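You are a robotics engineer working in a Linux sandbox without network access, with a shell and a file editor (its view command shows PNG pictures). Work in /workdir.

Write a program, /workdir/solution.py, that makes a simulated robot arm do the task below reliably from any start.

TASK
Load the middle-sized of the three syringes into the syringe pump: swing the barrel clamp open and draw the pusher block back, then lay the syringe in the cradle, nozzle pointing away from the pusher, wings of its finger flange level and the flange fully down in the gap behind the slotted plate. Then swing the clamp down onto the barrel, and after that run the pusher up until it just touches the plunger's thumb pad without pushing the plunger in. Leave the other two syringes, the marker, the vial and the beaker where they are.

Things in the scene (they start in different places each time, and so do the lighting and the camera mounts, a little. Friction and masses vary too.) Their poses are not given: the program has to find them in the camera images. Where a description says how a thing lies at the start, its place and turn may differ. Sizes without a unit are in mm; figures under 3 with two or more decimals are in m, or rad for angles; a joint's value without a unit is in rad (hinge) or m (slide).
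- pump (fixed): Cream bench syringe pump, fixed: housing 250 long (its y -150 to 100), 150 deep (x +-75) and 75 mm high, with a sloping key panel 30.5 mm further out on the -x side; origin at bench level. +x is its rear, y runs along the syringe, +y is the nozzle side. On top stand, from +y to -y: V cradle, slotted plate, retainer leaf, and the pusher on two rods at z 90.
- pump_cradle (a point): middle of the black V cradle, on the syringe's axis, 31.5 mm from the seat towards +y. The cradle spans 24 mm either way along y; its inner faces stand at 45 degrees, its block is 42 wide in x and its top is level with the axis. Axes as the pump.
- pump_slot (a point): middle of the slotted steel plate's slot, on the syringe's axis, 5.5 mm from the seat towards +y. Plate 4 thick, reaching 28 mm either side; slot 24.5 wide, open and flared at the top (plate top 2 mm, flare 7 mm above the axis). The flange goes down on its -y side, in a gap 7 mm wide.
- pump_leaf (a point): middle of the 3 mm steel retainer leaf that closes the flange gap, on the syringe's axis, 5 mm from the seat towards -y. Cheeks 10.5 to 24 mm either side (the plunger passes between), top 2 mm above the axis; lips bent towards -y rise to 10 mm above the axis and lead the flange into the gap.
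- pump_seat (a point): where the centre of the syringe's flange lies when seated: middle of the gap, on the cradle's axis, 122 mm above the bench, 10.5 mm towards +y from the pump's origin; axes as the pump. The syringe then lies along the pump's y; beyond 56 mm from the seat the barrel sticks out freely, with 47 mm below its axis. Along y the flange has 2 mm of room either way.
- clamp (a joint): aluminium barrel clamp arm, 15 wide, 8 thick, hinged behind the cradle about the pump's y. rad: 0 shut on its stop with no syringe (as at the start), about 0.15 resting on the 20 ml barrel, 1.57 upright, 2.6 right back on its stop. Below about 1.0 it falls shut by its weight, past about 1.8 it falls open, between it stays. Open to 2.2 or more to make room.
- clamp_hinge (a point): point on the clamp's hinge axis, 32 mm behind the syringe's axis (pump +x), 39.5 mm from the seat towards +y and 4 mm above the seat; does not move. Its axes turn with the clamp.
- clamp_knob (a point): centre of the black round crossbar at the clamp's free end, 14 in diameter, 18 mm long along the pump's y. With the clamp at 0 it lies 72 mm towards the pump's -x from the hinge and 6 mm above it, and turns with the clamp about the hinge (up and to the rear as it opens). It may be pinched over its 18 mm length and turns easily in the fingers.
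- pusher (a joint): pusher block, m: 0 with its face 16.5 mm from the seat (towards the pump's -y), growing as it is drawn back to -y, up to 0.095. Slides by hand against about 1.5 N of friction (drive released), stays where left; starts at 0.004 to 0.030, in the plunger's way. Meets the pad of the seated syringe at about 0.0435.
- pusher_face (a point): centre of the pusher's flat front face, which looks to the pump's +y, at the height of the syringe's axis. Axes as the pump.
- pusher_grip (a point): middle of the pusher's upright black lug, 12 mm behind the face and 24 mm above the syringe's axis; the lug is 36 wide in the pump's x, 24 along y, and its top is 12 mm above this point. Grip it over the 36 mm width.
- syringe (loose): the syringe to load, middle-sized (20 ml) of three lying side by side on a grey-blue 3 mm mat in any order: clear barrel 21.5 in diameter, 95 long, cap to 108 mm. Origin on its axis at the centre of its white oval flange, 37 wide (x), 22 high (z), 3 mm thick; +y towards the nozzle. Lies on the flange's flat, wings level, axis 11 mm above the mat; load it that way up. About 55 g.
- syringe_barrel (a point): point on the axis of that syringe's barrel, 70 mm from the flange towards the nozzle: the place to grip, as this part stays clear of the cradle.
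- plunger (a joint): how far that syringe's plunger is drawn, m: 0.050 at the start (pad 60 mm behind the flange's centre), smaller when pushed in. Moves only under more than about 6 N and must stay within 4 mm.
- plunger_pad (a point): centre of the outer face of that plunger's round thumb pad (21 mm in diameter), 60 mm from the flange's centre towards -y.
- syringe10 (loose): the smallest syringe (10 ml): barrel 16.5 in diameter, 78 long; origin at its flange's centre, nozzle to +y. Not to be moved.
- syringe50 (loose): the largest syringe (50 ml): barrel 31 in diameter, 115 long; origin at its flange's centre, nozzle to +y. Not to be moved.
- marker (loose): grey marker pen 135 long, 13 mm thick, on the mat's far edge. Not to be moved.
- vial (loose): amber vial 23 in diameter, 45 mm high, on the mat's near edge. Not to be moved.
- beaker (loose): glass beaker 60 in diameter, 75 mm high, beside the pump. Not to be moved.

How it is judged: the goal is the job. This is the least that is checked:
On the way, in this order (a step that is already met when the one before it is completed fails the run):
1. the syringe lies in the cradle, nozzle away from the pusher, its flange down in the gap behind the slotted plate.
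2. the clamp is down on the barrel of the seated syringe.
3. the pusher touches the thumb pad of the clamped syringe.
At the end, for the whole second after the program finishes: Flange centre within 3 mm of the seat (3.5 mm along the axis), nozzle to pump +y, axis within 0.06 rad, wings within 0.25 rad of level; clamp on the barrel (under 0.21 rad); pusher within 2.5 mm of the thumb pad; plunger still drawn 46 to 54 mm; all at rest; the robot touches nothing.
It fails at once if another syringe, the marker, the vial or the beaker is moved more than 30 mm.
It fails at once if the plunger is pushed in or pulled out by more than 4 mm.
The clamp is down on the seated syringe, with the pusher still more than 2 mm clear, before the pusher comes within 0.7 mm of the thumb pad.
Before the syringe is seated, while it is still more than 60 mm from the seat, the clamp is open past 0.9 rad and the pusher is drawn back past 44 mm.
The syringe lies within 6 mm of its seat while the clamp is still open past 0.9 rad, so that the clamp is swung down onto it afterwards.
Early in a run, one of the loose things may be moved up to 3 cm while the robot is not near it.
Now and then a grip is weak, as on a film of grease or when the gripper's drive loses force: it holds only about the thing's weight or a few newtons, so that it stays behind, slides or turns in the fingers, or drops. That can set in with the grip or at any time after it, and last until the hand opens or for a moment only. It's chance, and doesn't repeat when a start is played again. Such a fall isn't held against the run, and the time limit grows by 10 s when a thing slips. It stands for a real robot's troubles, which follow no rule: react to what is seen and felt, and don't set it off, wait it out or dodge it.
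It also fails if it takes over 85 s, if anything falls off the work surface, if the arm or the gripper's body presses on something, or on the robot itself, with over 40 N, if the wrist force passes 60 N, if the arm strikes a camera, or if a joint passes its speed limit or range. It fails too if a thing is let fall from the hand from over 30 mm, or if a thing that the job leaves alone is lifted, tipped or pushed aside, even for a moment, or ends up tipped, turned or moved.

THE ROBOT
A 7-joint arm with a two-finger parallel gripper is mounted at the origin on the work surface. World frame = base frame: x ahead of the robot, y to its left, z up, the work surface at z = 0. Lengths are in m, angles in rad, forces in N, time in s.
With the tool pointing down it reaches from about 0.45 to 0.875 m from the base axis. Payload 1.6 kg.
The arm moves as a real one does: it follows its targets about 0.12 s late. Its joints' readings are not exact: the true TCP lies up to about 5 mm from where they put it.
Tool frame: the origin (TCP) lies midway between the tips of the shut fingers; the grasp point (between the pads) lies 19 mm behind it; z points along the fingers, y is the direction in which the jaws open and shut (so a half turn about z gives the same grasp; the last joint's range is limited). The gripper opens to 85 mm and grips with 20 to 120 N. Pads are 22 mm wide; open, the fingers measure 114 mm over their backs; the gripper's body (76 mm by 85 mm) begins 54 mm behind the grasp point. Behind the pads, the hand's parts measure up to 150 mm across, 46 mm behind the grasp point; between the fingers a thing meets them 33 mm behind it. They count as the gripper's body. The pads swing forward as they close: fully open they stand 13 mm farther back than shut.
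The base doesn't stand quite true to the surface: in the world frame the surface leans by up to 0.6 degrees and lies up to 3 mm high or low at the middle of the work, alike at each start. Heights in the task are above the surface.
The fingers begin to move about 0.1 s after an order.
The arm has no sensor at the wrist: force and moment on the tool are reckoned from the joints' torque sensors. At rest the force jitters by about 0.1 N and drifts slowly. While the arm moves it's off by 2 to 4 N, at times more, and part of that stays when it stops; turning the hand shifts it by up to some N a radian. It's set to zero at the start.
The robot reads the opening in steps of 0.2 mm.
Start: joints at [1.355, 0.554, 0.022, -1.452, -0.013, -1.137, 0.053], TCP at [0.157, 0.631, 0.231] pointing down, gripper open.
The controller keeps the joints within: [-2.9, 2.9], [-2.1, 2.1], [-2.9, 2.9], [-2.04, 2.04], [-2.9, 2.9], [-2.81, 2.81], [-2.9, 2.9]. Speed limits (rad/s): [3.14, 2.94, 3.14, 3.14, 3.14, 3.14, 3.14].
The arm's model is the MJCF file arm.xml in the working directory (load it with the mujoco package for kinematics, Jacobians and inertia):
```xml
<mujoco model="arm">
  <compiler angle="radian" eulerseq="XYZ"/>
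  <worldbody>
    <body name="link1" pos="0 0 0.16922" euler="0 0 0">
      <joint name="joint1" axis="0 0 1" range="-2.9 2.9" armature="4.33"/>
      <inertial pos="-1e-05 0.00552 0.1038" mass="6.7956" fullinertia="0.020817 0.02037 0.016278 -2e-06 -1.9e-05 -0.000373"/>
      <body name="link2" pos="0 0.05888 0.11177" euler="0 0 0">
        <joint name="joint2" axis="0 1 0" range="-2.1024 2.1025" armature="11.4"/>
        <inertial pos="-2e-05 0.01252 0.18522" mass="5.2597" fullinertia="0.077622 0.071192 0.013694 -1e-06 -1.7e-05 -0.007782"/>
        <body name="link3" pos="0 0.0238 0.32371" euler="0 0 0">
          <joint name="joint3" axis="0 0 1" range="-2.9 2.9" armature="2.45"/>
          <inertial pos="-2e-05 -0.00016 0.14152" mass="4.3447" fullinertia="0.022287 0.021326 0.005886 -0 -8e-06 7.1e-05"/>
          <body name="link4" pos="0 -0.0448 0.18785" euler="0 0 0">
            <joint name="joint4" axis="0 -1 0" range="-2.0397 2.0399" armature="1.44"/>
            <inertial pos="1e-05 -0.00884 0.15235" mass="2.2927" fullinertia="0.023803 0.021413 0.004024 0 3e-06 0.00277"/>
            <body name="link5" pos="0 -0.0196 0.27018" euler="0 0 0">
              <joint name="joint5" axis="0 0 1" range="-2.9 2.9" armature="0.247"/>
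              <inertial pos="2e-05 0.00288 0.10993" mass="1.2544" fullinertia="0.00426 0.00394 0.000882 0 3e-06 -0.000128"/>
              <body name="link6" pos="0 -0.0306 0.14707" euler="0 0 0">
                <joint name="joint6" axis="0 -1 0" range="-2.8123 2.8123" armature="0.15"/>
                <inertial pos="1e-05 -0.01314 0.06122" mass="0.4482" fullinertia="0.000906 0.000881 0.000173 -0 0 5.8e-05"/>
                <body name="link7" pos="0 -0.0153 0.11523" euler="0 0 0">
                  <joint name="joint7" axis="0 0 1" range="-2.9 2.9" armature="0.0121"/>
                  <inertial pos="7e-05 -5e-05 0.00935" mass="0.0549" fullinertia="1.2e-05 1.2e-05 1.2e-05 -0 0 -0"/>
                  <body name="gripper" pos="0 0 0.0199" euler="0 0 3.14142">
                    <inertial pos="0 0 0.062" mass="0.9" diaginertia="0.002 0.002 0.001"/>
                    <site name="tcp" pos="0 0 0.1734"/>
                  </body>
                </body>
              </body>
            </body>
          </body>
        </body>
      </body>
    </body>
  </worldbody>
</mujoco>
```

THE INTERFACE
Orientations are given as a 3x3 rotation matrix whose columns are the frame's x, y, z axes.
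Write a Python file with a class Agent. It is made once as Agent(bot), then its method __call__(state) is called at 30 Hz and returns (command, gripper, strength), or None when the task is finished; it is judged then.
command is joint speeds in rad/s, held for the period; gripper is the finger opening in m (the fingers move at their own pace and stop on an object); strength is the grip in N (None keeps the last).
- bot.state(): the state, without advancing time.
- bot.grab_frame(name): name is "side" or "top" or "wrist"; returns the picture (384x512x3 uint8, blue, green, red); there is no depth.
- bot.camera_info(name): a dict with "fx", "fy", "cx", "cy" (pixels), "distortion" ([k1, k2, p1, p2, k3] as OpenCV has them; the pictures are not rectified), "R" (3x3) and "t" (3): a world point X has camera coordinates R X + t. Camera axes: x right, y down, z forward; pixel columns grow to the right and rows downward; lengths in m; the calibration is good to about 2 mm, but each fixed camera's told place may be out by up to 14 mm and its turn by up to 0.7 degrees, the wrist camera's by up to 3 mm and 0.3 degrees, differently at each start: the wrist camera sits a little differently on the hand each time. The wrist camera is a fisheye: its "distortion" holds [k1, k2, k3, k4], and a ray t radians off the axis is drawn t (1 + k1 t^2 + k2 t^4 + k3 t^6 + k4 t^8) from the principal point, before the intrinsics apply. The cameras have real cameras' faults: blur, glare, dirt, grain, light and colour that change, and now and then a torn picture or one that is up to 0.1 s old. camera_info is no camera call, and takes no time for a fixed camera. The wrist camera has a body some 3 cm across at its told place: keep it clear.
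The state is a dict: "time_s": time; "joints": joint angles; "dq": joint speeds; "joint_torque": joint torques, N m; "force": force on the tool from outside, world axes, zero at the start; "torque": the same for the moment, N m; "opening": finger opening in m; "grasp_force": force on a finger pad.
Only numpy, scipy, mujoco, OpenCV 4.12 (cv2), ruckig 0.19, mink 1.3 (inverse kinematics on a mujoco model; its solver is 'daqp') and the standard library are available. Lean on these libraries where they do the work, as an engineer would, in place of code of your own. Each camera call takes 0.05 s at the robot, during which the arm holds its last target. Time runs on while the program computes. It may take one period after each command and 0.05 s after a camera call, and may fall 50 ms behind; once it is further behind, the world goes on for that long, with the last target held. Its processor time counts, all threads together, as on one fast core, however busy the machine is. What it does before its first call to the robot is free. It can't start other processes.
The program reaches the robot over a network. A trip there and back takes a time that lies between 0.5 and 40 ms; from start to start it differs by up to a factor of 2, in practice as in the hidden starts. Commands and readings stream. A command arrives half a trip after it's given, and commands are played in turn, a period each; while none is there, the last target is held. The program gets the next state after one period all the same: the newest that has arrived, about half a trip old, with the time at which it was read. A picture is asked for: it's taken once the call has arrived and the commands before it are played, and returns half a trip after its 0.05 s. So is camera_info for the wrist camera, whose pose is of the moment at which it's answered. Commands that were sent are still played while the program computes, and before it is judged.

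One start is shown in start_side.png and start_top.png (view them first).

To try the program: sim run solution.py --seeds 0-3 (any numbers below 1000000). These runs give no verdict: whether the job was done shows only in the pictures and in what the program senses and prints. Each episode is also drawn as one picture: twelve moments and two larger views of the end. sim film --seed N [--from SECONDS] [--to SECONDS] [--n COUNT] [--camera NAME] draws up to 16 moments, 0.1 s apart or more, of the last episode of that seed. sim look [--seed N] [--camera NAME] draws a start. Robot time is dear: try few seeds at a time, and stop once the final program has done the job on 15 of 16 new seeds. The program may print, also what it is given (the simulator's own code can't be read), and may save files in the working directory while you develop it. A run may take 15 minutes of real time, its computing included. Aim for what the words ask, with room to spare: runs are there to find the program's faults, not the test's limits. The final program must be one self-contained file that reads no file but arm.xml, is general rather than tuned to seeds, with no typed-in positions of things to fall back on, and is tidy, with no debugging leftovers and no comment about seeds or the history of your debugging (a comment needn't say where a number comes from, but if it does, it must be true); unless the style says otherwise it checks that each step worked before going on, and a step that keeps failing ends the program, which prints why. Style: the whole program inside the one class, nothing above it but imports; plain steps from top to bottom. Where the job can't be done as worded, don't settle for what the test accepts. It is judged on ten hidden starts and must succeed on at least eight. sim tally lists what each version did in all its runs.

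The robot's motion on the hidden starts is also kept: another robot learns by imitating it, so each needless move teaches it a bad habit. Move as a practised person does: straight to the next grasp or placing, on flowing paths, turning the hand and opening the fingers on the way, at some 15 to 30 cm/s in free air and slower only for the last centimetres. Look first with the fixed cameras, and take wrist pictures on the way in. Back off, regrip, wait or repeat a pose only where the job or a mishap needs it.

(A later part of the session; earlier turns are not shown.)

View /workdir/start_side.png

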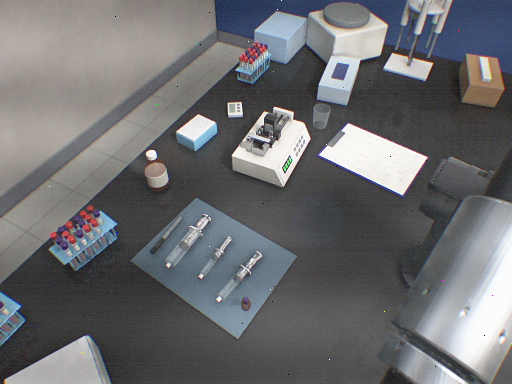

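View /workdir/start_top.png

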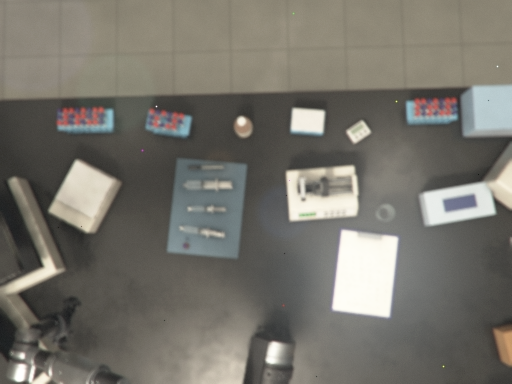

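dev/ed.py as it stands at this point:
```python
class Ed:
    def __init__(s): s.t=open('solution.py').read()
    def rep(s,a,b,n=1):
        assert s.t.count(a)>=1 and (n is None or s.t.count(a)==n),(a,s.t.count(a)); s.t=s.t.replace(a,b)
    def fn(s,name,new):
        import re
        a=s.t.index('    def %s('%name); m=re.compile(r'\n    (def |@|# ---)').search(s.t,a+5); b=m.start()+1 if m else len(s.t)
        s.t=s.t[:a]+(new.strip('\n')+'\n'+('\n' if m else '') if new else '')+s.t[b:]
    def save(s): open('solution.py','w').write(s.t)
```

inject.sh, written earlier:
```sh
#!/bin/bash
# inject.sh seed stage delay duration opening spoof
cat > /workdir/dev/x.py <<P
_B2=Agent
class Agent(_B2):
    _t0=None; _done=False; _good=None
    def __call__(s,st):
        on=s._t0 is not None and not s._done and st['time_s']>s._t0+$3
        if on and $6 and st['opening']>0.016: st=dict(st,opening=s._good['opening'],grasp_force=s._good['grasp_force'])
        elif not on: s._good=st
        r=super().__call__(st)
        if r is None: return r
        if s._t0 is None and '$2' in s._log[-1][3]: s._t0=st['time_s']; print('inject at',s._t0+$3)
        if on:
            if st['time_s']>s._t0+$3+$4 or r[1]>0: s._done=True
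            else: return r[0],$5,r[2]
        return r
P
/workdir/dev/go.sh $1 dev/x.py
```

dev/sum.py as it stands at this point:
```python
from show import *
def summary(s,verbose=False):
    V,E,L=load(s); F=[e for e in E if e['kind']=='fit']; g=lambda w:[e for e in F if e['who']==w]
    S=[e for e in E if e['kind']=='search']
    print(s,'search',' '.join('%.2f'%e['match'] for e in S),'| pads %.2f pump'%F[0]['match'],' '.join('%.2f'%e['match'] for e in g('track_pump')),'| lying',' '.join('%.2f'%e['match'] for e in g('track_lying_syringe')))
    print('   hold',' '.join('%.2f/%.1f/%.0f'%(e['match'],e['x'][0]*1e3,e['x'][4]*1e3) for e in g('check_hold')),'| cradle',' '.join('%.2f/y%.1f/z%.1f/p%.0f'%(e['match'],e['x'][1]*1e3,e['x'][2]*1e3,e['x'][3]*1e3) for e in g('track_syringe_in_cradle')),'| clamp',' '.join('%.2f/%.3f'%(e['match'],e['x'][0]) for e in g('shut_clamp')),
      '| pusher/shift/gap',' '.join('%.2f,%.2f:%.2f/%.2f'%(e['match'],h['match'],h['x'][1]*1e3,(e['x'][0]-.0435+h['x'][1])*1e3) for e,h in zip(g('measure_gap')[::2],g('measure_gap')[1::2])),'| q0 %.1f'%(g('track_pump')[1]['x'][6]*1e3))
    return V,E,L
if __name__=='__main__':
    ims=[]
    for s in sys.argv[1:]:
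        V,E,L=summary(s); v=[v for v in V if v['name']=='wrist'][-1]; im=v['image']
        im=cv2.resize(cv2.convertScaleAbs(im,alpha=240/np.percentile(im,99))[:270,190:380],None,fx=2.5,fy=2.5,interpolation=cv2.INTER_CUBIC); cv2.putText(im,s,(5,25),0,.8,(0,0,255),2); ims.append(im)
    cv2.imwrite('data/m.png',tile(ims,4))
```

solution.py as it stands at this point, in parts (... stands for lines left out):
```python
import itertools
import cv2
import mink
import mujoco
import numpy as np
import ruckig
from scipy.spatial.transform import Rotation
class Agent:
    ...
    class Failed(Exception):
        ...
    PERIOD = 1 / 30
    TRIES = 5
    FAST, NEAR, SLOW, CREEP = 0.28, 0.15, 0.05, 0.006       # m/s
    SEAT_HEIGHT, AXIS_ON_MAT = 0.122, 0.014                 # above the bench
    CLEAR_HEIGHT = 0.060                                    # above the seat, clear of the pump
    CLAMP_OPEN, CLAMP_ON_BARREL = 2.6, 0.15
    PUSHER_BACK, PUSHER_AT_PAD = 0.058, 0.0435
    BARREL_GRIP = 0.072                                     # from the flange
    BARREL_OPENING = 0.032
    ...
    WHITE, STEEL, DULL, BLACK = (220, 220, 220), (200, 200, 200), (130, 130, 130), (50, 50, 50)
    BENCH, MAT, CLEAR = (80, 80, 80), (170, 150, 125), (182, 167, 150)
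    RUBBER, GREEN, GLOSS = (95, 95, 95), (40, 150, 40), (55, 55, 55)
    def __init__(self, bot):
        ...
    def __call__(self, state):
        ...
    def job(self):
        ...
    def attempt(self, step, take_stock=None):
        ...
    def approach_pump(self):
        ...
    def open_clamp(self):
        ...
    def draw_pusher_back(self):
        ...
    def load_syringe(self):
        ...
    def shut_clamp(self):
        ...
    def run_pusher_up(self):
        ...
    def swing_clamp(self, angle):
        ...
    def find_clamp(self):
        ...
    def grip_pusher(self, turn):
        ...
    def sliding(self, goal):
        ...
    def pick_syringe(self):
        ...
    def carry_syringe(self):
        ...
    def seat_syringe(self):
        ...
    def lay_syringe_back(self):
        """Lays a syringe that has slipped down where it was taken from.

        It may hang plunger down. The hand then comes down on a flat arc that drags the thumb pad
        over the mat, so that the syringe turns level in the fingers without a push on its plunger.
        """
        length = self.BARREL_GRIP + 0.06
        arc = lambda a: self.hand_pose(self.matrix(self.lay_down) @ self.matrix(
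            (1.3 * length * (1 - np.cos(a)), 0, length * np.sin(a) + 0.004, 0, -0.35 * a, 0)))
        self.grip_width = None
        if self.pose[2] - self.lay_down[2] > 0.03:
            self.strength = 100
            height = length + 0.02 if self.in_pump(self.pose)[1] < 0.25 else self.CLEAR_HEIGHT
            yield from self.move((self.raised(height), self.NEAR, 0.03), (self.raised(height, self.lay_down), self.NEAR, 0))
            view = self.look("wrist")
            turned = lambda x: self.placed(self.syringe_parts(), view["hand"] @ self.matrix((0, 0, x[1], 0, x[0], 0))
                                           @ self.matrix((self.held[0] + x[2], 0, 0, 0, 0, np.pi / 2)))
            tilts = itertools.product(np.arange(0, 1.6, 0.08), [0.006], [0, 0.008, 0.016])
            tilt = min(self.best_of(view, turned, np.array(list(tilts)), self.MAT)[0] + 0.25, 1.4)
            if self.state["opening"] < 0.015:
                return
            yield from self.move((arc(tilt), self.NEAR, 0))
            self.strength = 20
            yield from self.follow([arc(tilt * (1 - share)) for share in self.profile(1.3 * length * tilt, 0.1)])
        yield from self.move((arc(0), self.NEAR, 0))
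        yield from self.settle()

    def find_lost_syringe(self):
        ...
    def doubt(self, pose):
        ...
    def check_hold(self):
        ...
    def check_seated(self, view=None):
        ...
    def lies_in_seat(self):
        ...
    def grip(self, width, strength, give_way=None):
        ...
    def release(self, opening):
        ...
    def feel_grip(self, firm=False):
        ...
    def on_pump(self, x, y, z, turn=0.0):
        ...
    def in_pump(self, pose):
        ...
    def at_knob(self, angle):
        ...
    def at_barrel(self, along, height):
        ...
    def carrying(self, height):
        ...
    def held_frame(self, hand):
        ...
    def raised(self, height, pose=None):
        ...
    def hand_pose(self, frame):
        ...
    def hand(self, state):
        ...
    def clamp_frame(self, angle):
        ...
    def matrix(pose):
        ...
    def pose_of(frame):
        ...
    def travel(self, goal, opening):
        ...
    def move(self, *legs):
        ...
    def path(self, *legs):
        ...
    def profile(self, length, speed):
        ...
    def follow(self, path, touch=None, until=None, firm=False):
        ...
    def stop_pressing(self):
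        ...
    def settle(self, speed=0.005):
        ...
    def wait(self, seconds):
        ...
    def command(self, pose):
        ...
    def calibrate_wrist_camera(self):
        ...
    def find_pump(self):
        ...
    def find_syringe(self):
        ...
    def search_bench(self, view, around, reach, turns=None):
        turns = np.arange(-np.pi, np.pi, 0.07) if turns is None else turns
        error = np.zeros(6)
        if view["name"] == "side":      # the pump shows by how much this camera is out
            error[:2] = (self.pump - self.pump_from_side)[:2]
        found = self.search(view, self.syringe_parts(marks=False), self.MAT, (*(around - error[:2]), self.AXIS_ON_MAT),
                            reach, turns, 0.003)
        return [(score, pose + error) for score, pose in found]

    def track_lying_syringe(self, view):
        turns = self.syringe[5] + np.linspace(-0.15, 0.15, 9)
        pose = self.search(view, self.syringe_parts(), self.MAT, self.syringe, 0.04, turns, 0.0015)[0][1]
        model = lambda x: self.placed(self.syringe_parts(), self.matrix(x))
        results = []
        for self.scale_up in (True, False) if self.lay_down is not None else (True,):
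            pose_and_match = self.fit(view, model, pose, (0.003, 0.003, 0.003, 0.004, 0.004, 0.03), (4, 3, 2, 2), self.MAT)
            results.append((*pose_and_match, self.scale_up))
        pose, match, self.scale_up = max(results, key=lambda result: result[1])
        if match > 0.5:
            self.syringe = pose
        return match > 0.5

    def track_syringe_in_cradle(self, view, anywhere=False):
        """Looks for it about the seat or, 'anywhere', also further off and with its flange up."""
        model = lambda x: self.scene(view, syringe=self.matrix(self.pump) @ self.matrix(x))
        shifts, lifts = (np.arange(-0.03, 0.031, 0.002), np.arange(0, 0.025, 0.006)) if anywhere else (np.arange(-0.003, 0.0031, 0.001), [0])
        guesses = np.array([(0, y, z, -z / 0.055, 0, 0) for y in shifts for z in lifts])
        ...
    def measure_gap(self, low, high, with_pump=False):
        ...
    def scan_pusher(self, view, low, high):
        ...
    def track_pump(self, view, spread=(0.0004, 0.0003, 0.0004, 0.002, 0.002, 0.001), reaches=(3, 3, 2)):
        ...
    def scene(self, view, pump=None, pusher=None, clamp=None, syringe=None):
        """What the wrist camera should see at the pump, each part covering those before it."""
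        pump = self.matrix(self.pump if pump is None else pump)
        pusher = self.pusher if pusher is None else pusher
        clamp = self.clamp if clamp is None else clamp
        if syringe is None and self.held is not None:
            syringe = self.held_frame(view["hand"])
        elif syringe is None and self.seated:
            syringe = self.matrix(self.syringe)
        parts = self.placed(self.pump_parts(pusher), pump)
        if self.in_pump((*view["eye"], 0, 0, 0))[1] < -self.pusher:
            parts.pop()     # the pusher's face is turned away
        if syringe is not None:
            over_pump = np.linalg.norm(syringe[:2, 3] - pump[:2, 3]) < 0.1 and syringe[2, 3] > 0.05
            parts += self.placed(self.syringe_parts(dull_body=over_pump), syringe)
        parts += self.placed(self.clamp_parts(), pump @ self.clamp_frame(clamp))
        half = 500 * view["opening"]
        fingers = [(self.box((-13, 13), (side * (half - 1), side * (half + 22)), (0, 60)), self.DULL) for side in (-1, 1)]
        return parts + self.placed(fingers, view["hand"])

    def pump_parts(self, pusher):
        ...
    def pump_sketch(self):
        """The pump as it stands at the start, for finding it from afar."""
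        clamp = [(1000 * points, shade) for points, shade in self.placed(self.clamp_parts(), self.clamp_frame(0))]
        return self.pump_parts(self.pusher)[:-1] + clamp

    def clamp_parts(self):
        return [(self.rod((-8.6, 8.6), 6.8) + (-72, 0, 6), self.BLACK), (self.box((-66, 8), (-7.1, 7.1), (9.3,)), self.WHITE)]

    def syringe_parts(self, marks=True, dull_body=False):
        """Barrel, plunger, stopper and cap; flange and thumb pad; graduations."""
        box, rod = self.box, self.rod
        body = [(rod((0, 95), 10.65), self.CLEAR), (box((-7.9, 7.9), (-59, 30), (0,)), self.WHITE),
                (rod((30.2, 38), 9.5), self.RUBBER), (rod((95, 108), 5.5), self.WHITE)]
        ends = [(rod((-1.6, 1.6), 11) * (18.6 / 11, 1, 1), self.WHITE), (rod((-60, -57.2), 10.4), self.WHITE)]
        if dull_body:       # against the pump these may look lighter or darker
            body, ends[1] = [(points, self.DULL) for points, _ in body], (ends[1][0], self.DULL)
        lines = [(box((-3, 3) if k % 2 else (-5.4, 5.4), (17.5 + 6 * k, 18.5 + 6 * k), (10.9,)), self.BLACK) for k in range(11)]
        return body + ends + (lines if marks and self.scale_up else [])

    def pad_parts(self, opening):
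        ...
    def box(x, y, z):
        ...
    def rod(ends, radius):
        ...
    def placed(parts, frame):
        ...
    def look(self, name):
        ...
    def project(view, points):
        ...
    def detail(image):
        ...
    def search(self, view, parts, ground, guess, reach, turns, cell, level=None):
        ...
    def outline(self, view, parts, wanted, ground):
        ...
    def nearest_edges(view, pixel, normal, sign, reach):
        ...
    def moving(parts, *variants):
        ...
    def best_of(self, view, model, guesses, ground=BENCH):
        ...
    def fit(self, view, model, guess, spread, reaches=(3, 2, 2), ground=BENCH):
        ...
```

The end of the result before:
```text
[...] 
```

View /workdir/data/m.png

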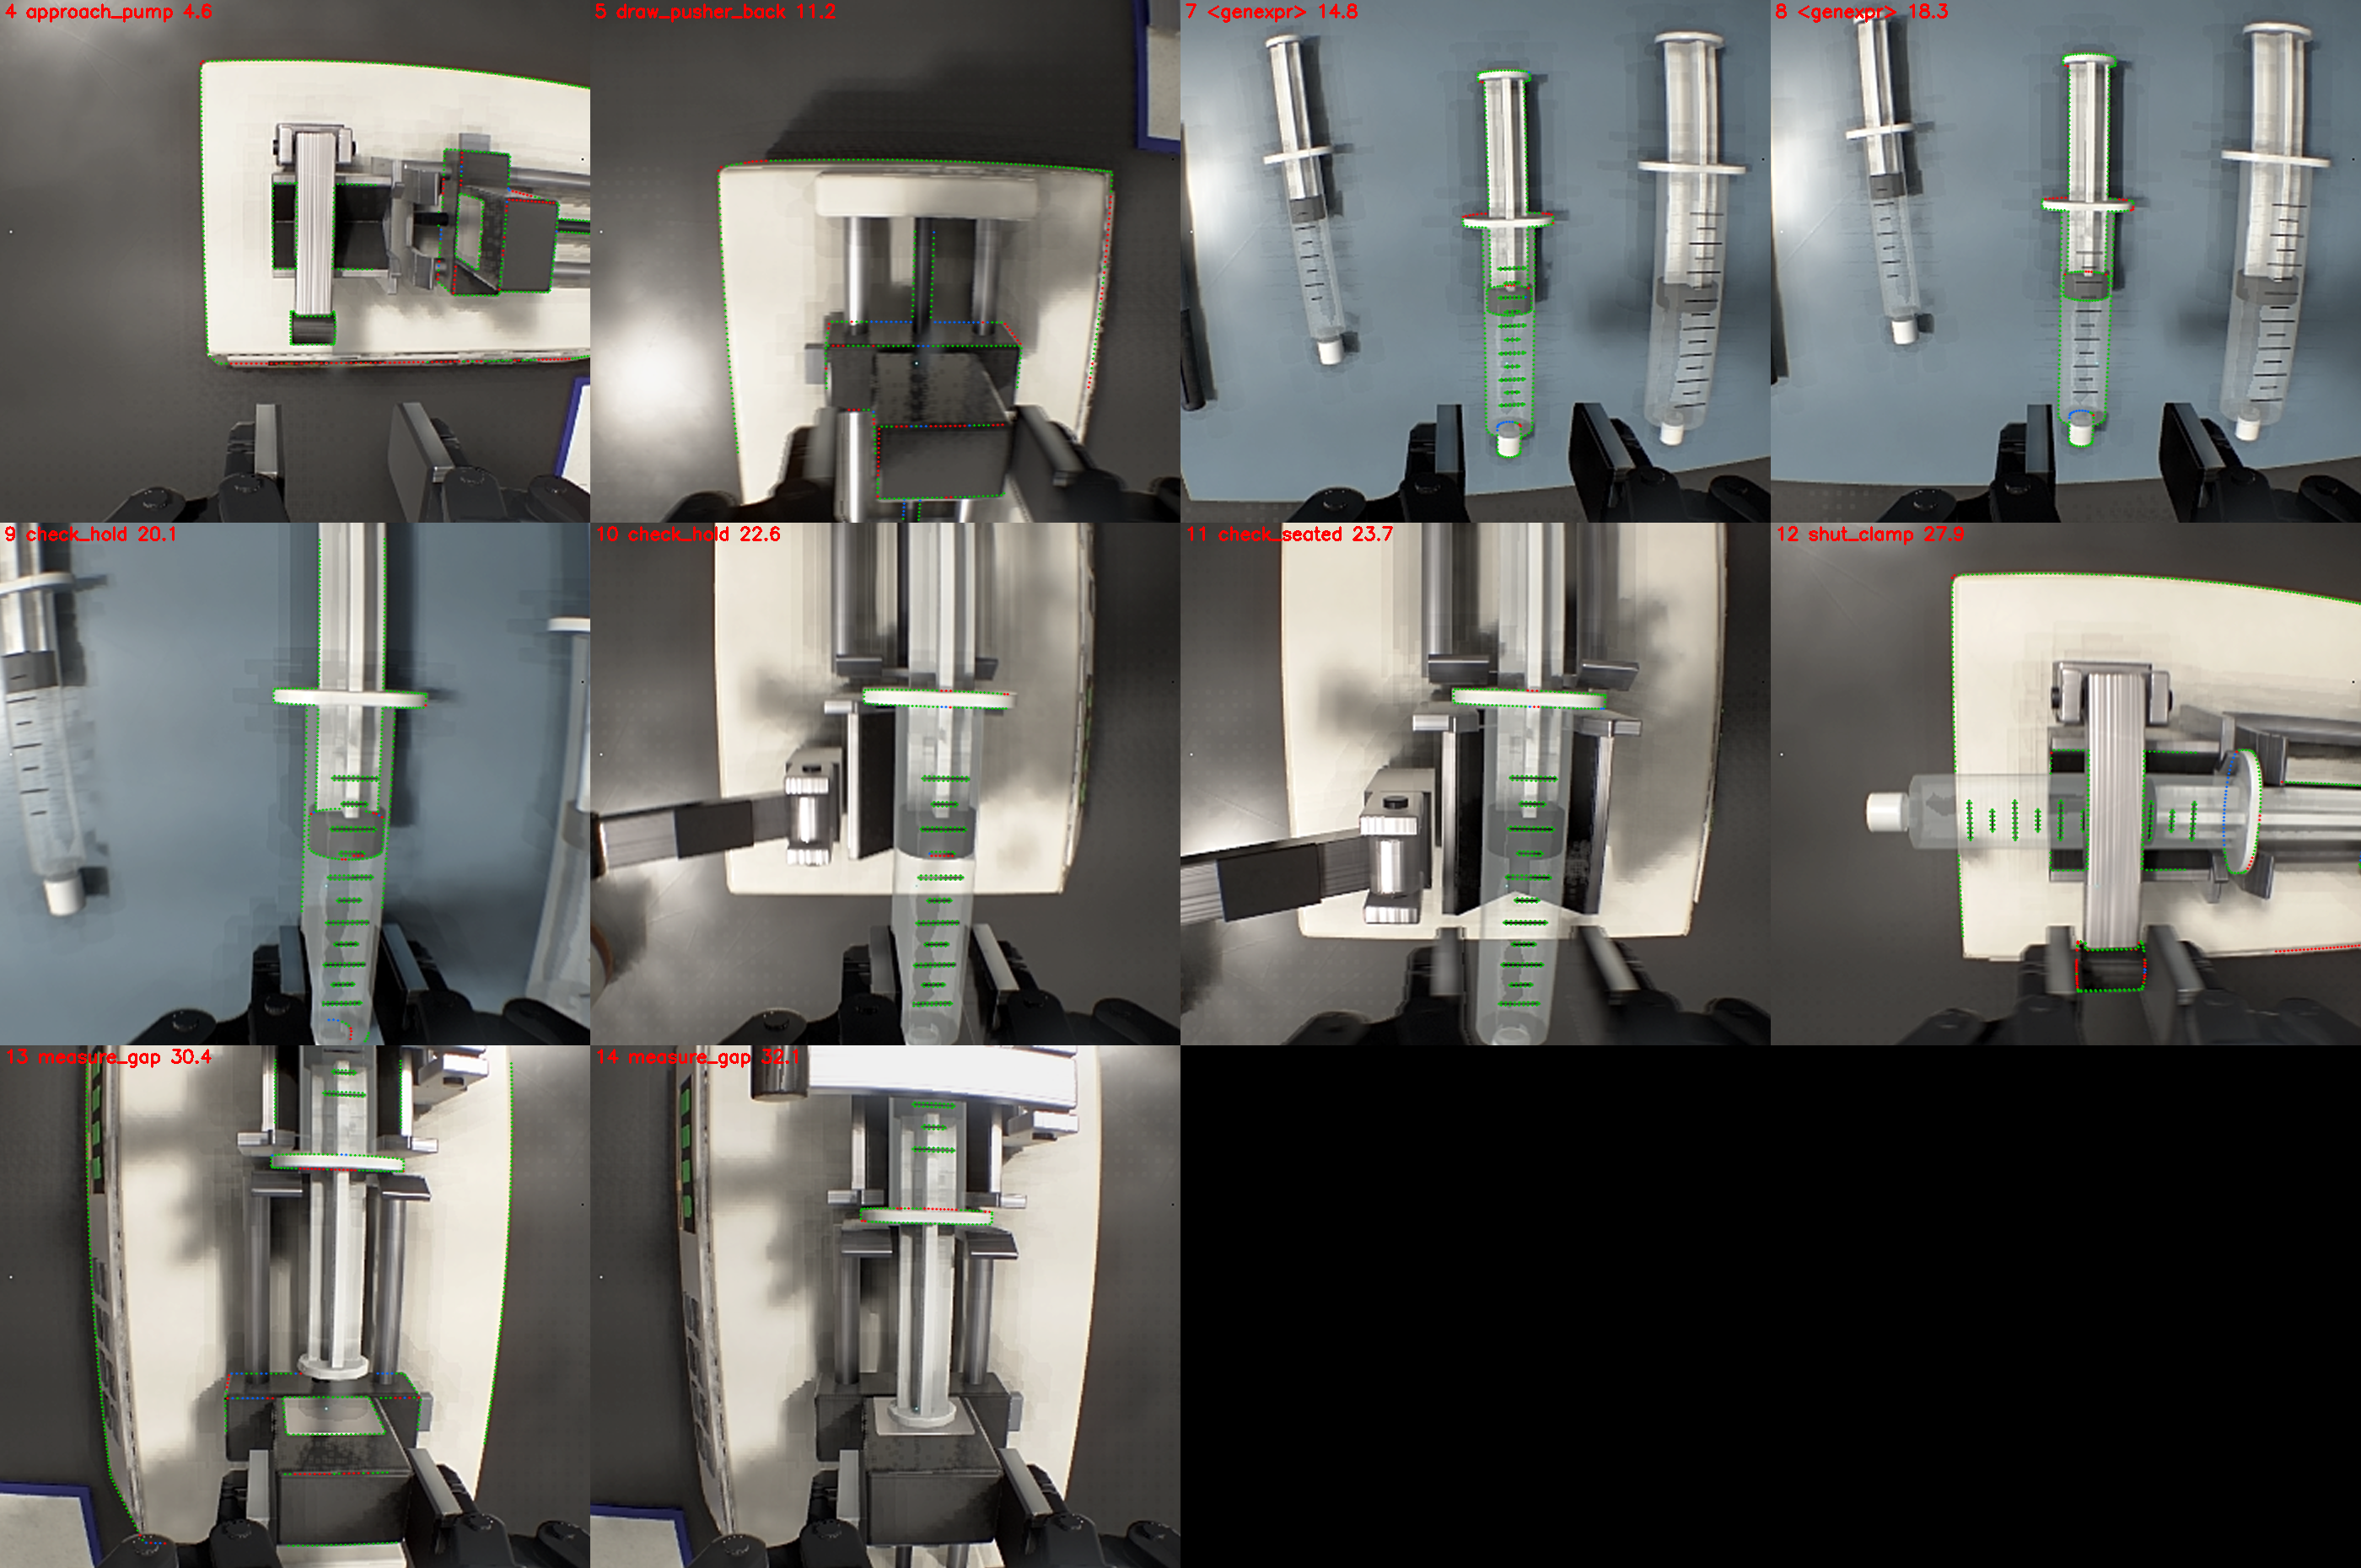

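```bash
cd /workdir; cat > dev/e4.py <<'E'
from ed import Ed
e=Ed()
e.fn('track_lying_syringe','''
    def track_lying_syringe(self, view):
        turns = self.syringe[5] + np.linspace(-0.15, 0.15, 9)
        guess = self.search(view, self.syringe_parts(False), self.MAT, self.syringe, 0.04, turns, 0.0015)[0][1]
        (marked, marked_match), (plain, plain_match) = [
            self.fit(view, lambda x: self.placed(self.syringe_parts(marks), self.matrix(x)), guess,
                     (0.003, 0.003, 0.003, 0.004, 0.004, 0.03), (4, 3, 2, 2), self.MAT) for marks in (True, False)]
        if max(marked_match, plain_match) < 0.5:
            return False
        self.scale_up = marked_match > plain_match - 0.12
        self.syringe = marked if self.scale_up else plain
        return True
''')
e.rep('def syringe_parts(self, marks=True, dull_body=False)','def syringe_parts(self, marks, dull_body=False)')
e.rep('if marks and self.scale_up else','if marks else')
e.rep('self.syringe_parts(marks=False)','self.syringe_parts(False)')
e.rep('self.syringe_parts(dull_body','self.syringe_parts(self.scale_up, dull_body')
e.rep('self.syringe_parts()','self.syringe_parts(self.scale_up)')
e.save()
E
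python dev/e4.py; dev/inject.sh 21 carry_syringe 1.5 99 0.0215 True; python dev/sum.py 21;  python dev/show.py 21 |grep lay_
```

View /workdir/data/m.png

```text
seed 21: ran (40.83 s, 1.7 s of it while the program computed)
  peaks: {'wrist_N': 13.32, 'joint_speed': 0.56}
  printed:
    inject at 17.5833
    27.9 s, load syringe: the syringe has slipped in the fingers.
    29.2 s, load syringe: the 20 ml syringe isn't where it seemed to be.
    33.8 s, load syringe: the fingers shut to 29.7 mm.
    36.5 s, load syringe: the fingers shut to 29.7 mm.
    39.3 s, load syringe: the fingers shut to 29.7 mm.
    Giving up: 'load syringe' failed 5 times.
seed 21 drawn, picture: /workdir/pics/film_29_21.png
1 run
21 search 0.65 0.59 0.40 0.51 0.42 0.58 0.44 0.56 0.07 0.07 0.35 0.36 0.27 0.30 0.30 | pads 0.83 pump 0.81 0.86 0.68 | lying 0.85 0.83 0.03 0.05 0.03 0.04 0.49 0.59 0.52 0.58 0.49 0.58
   hold 0.88/-0.1/6 0.18/-1.2/19 0.18/-1.2/27 | cradle  | clamp  | pusher/shift/gap  | q0 10.7
11 23.1 lay_syringe_back best lay_syringe_back [1520.    6.   16.] 0.00 cpu 0.179
```

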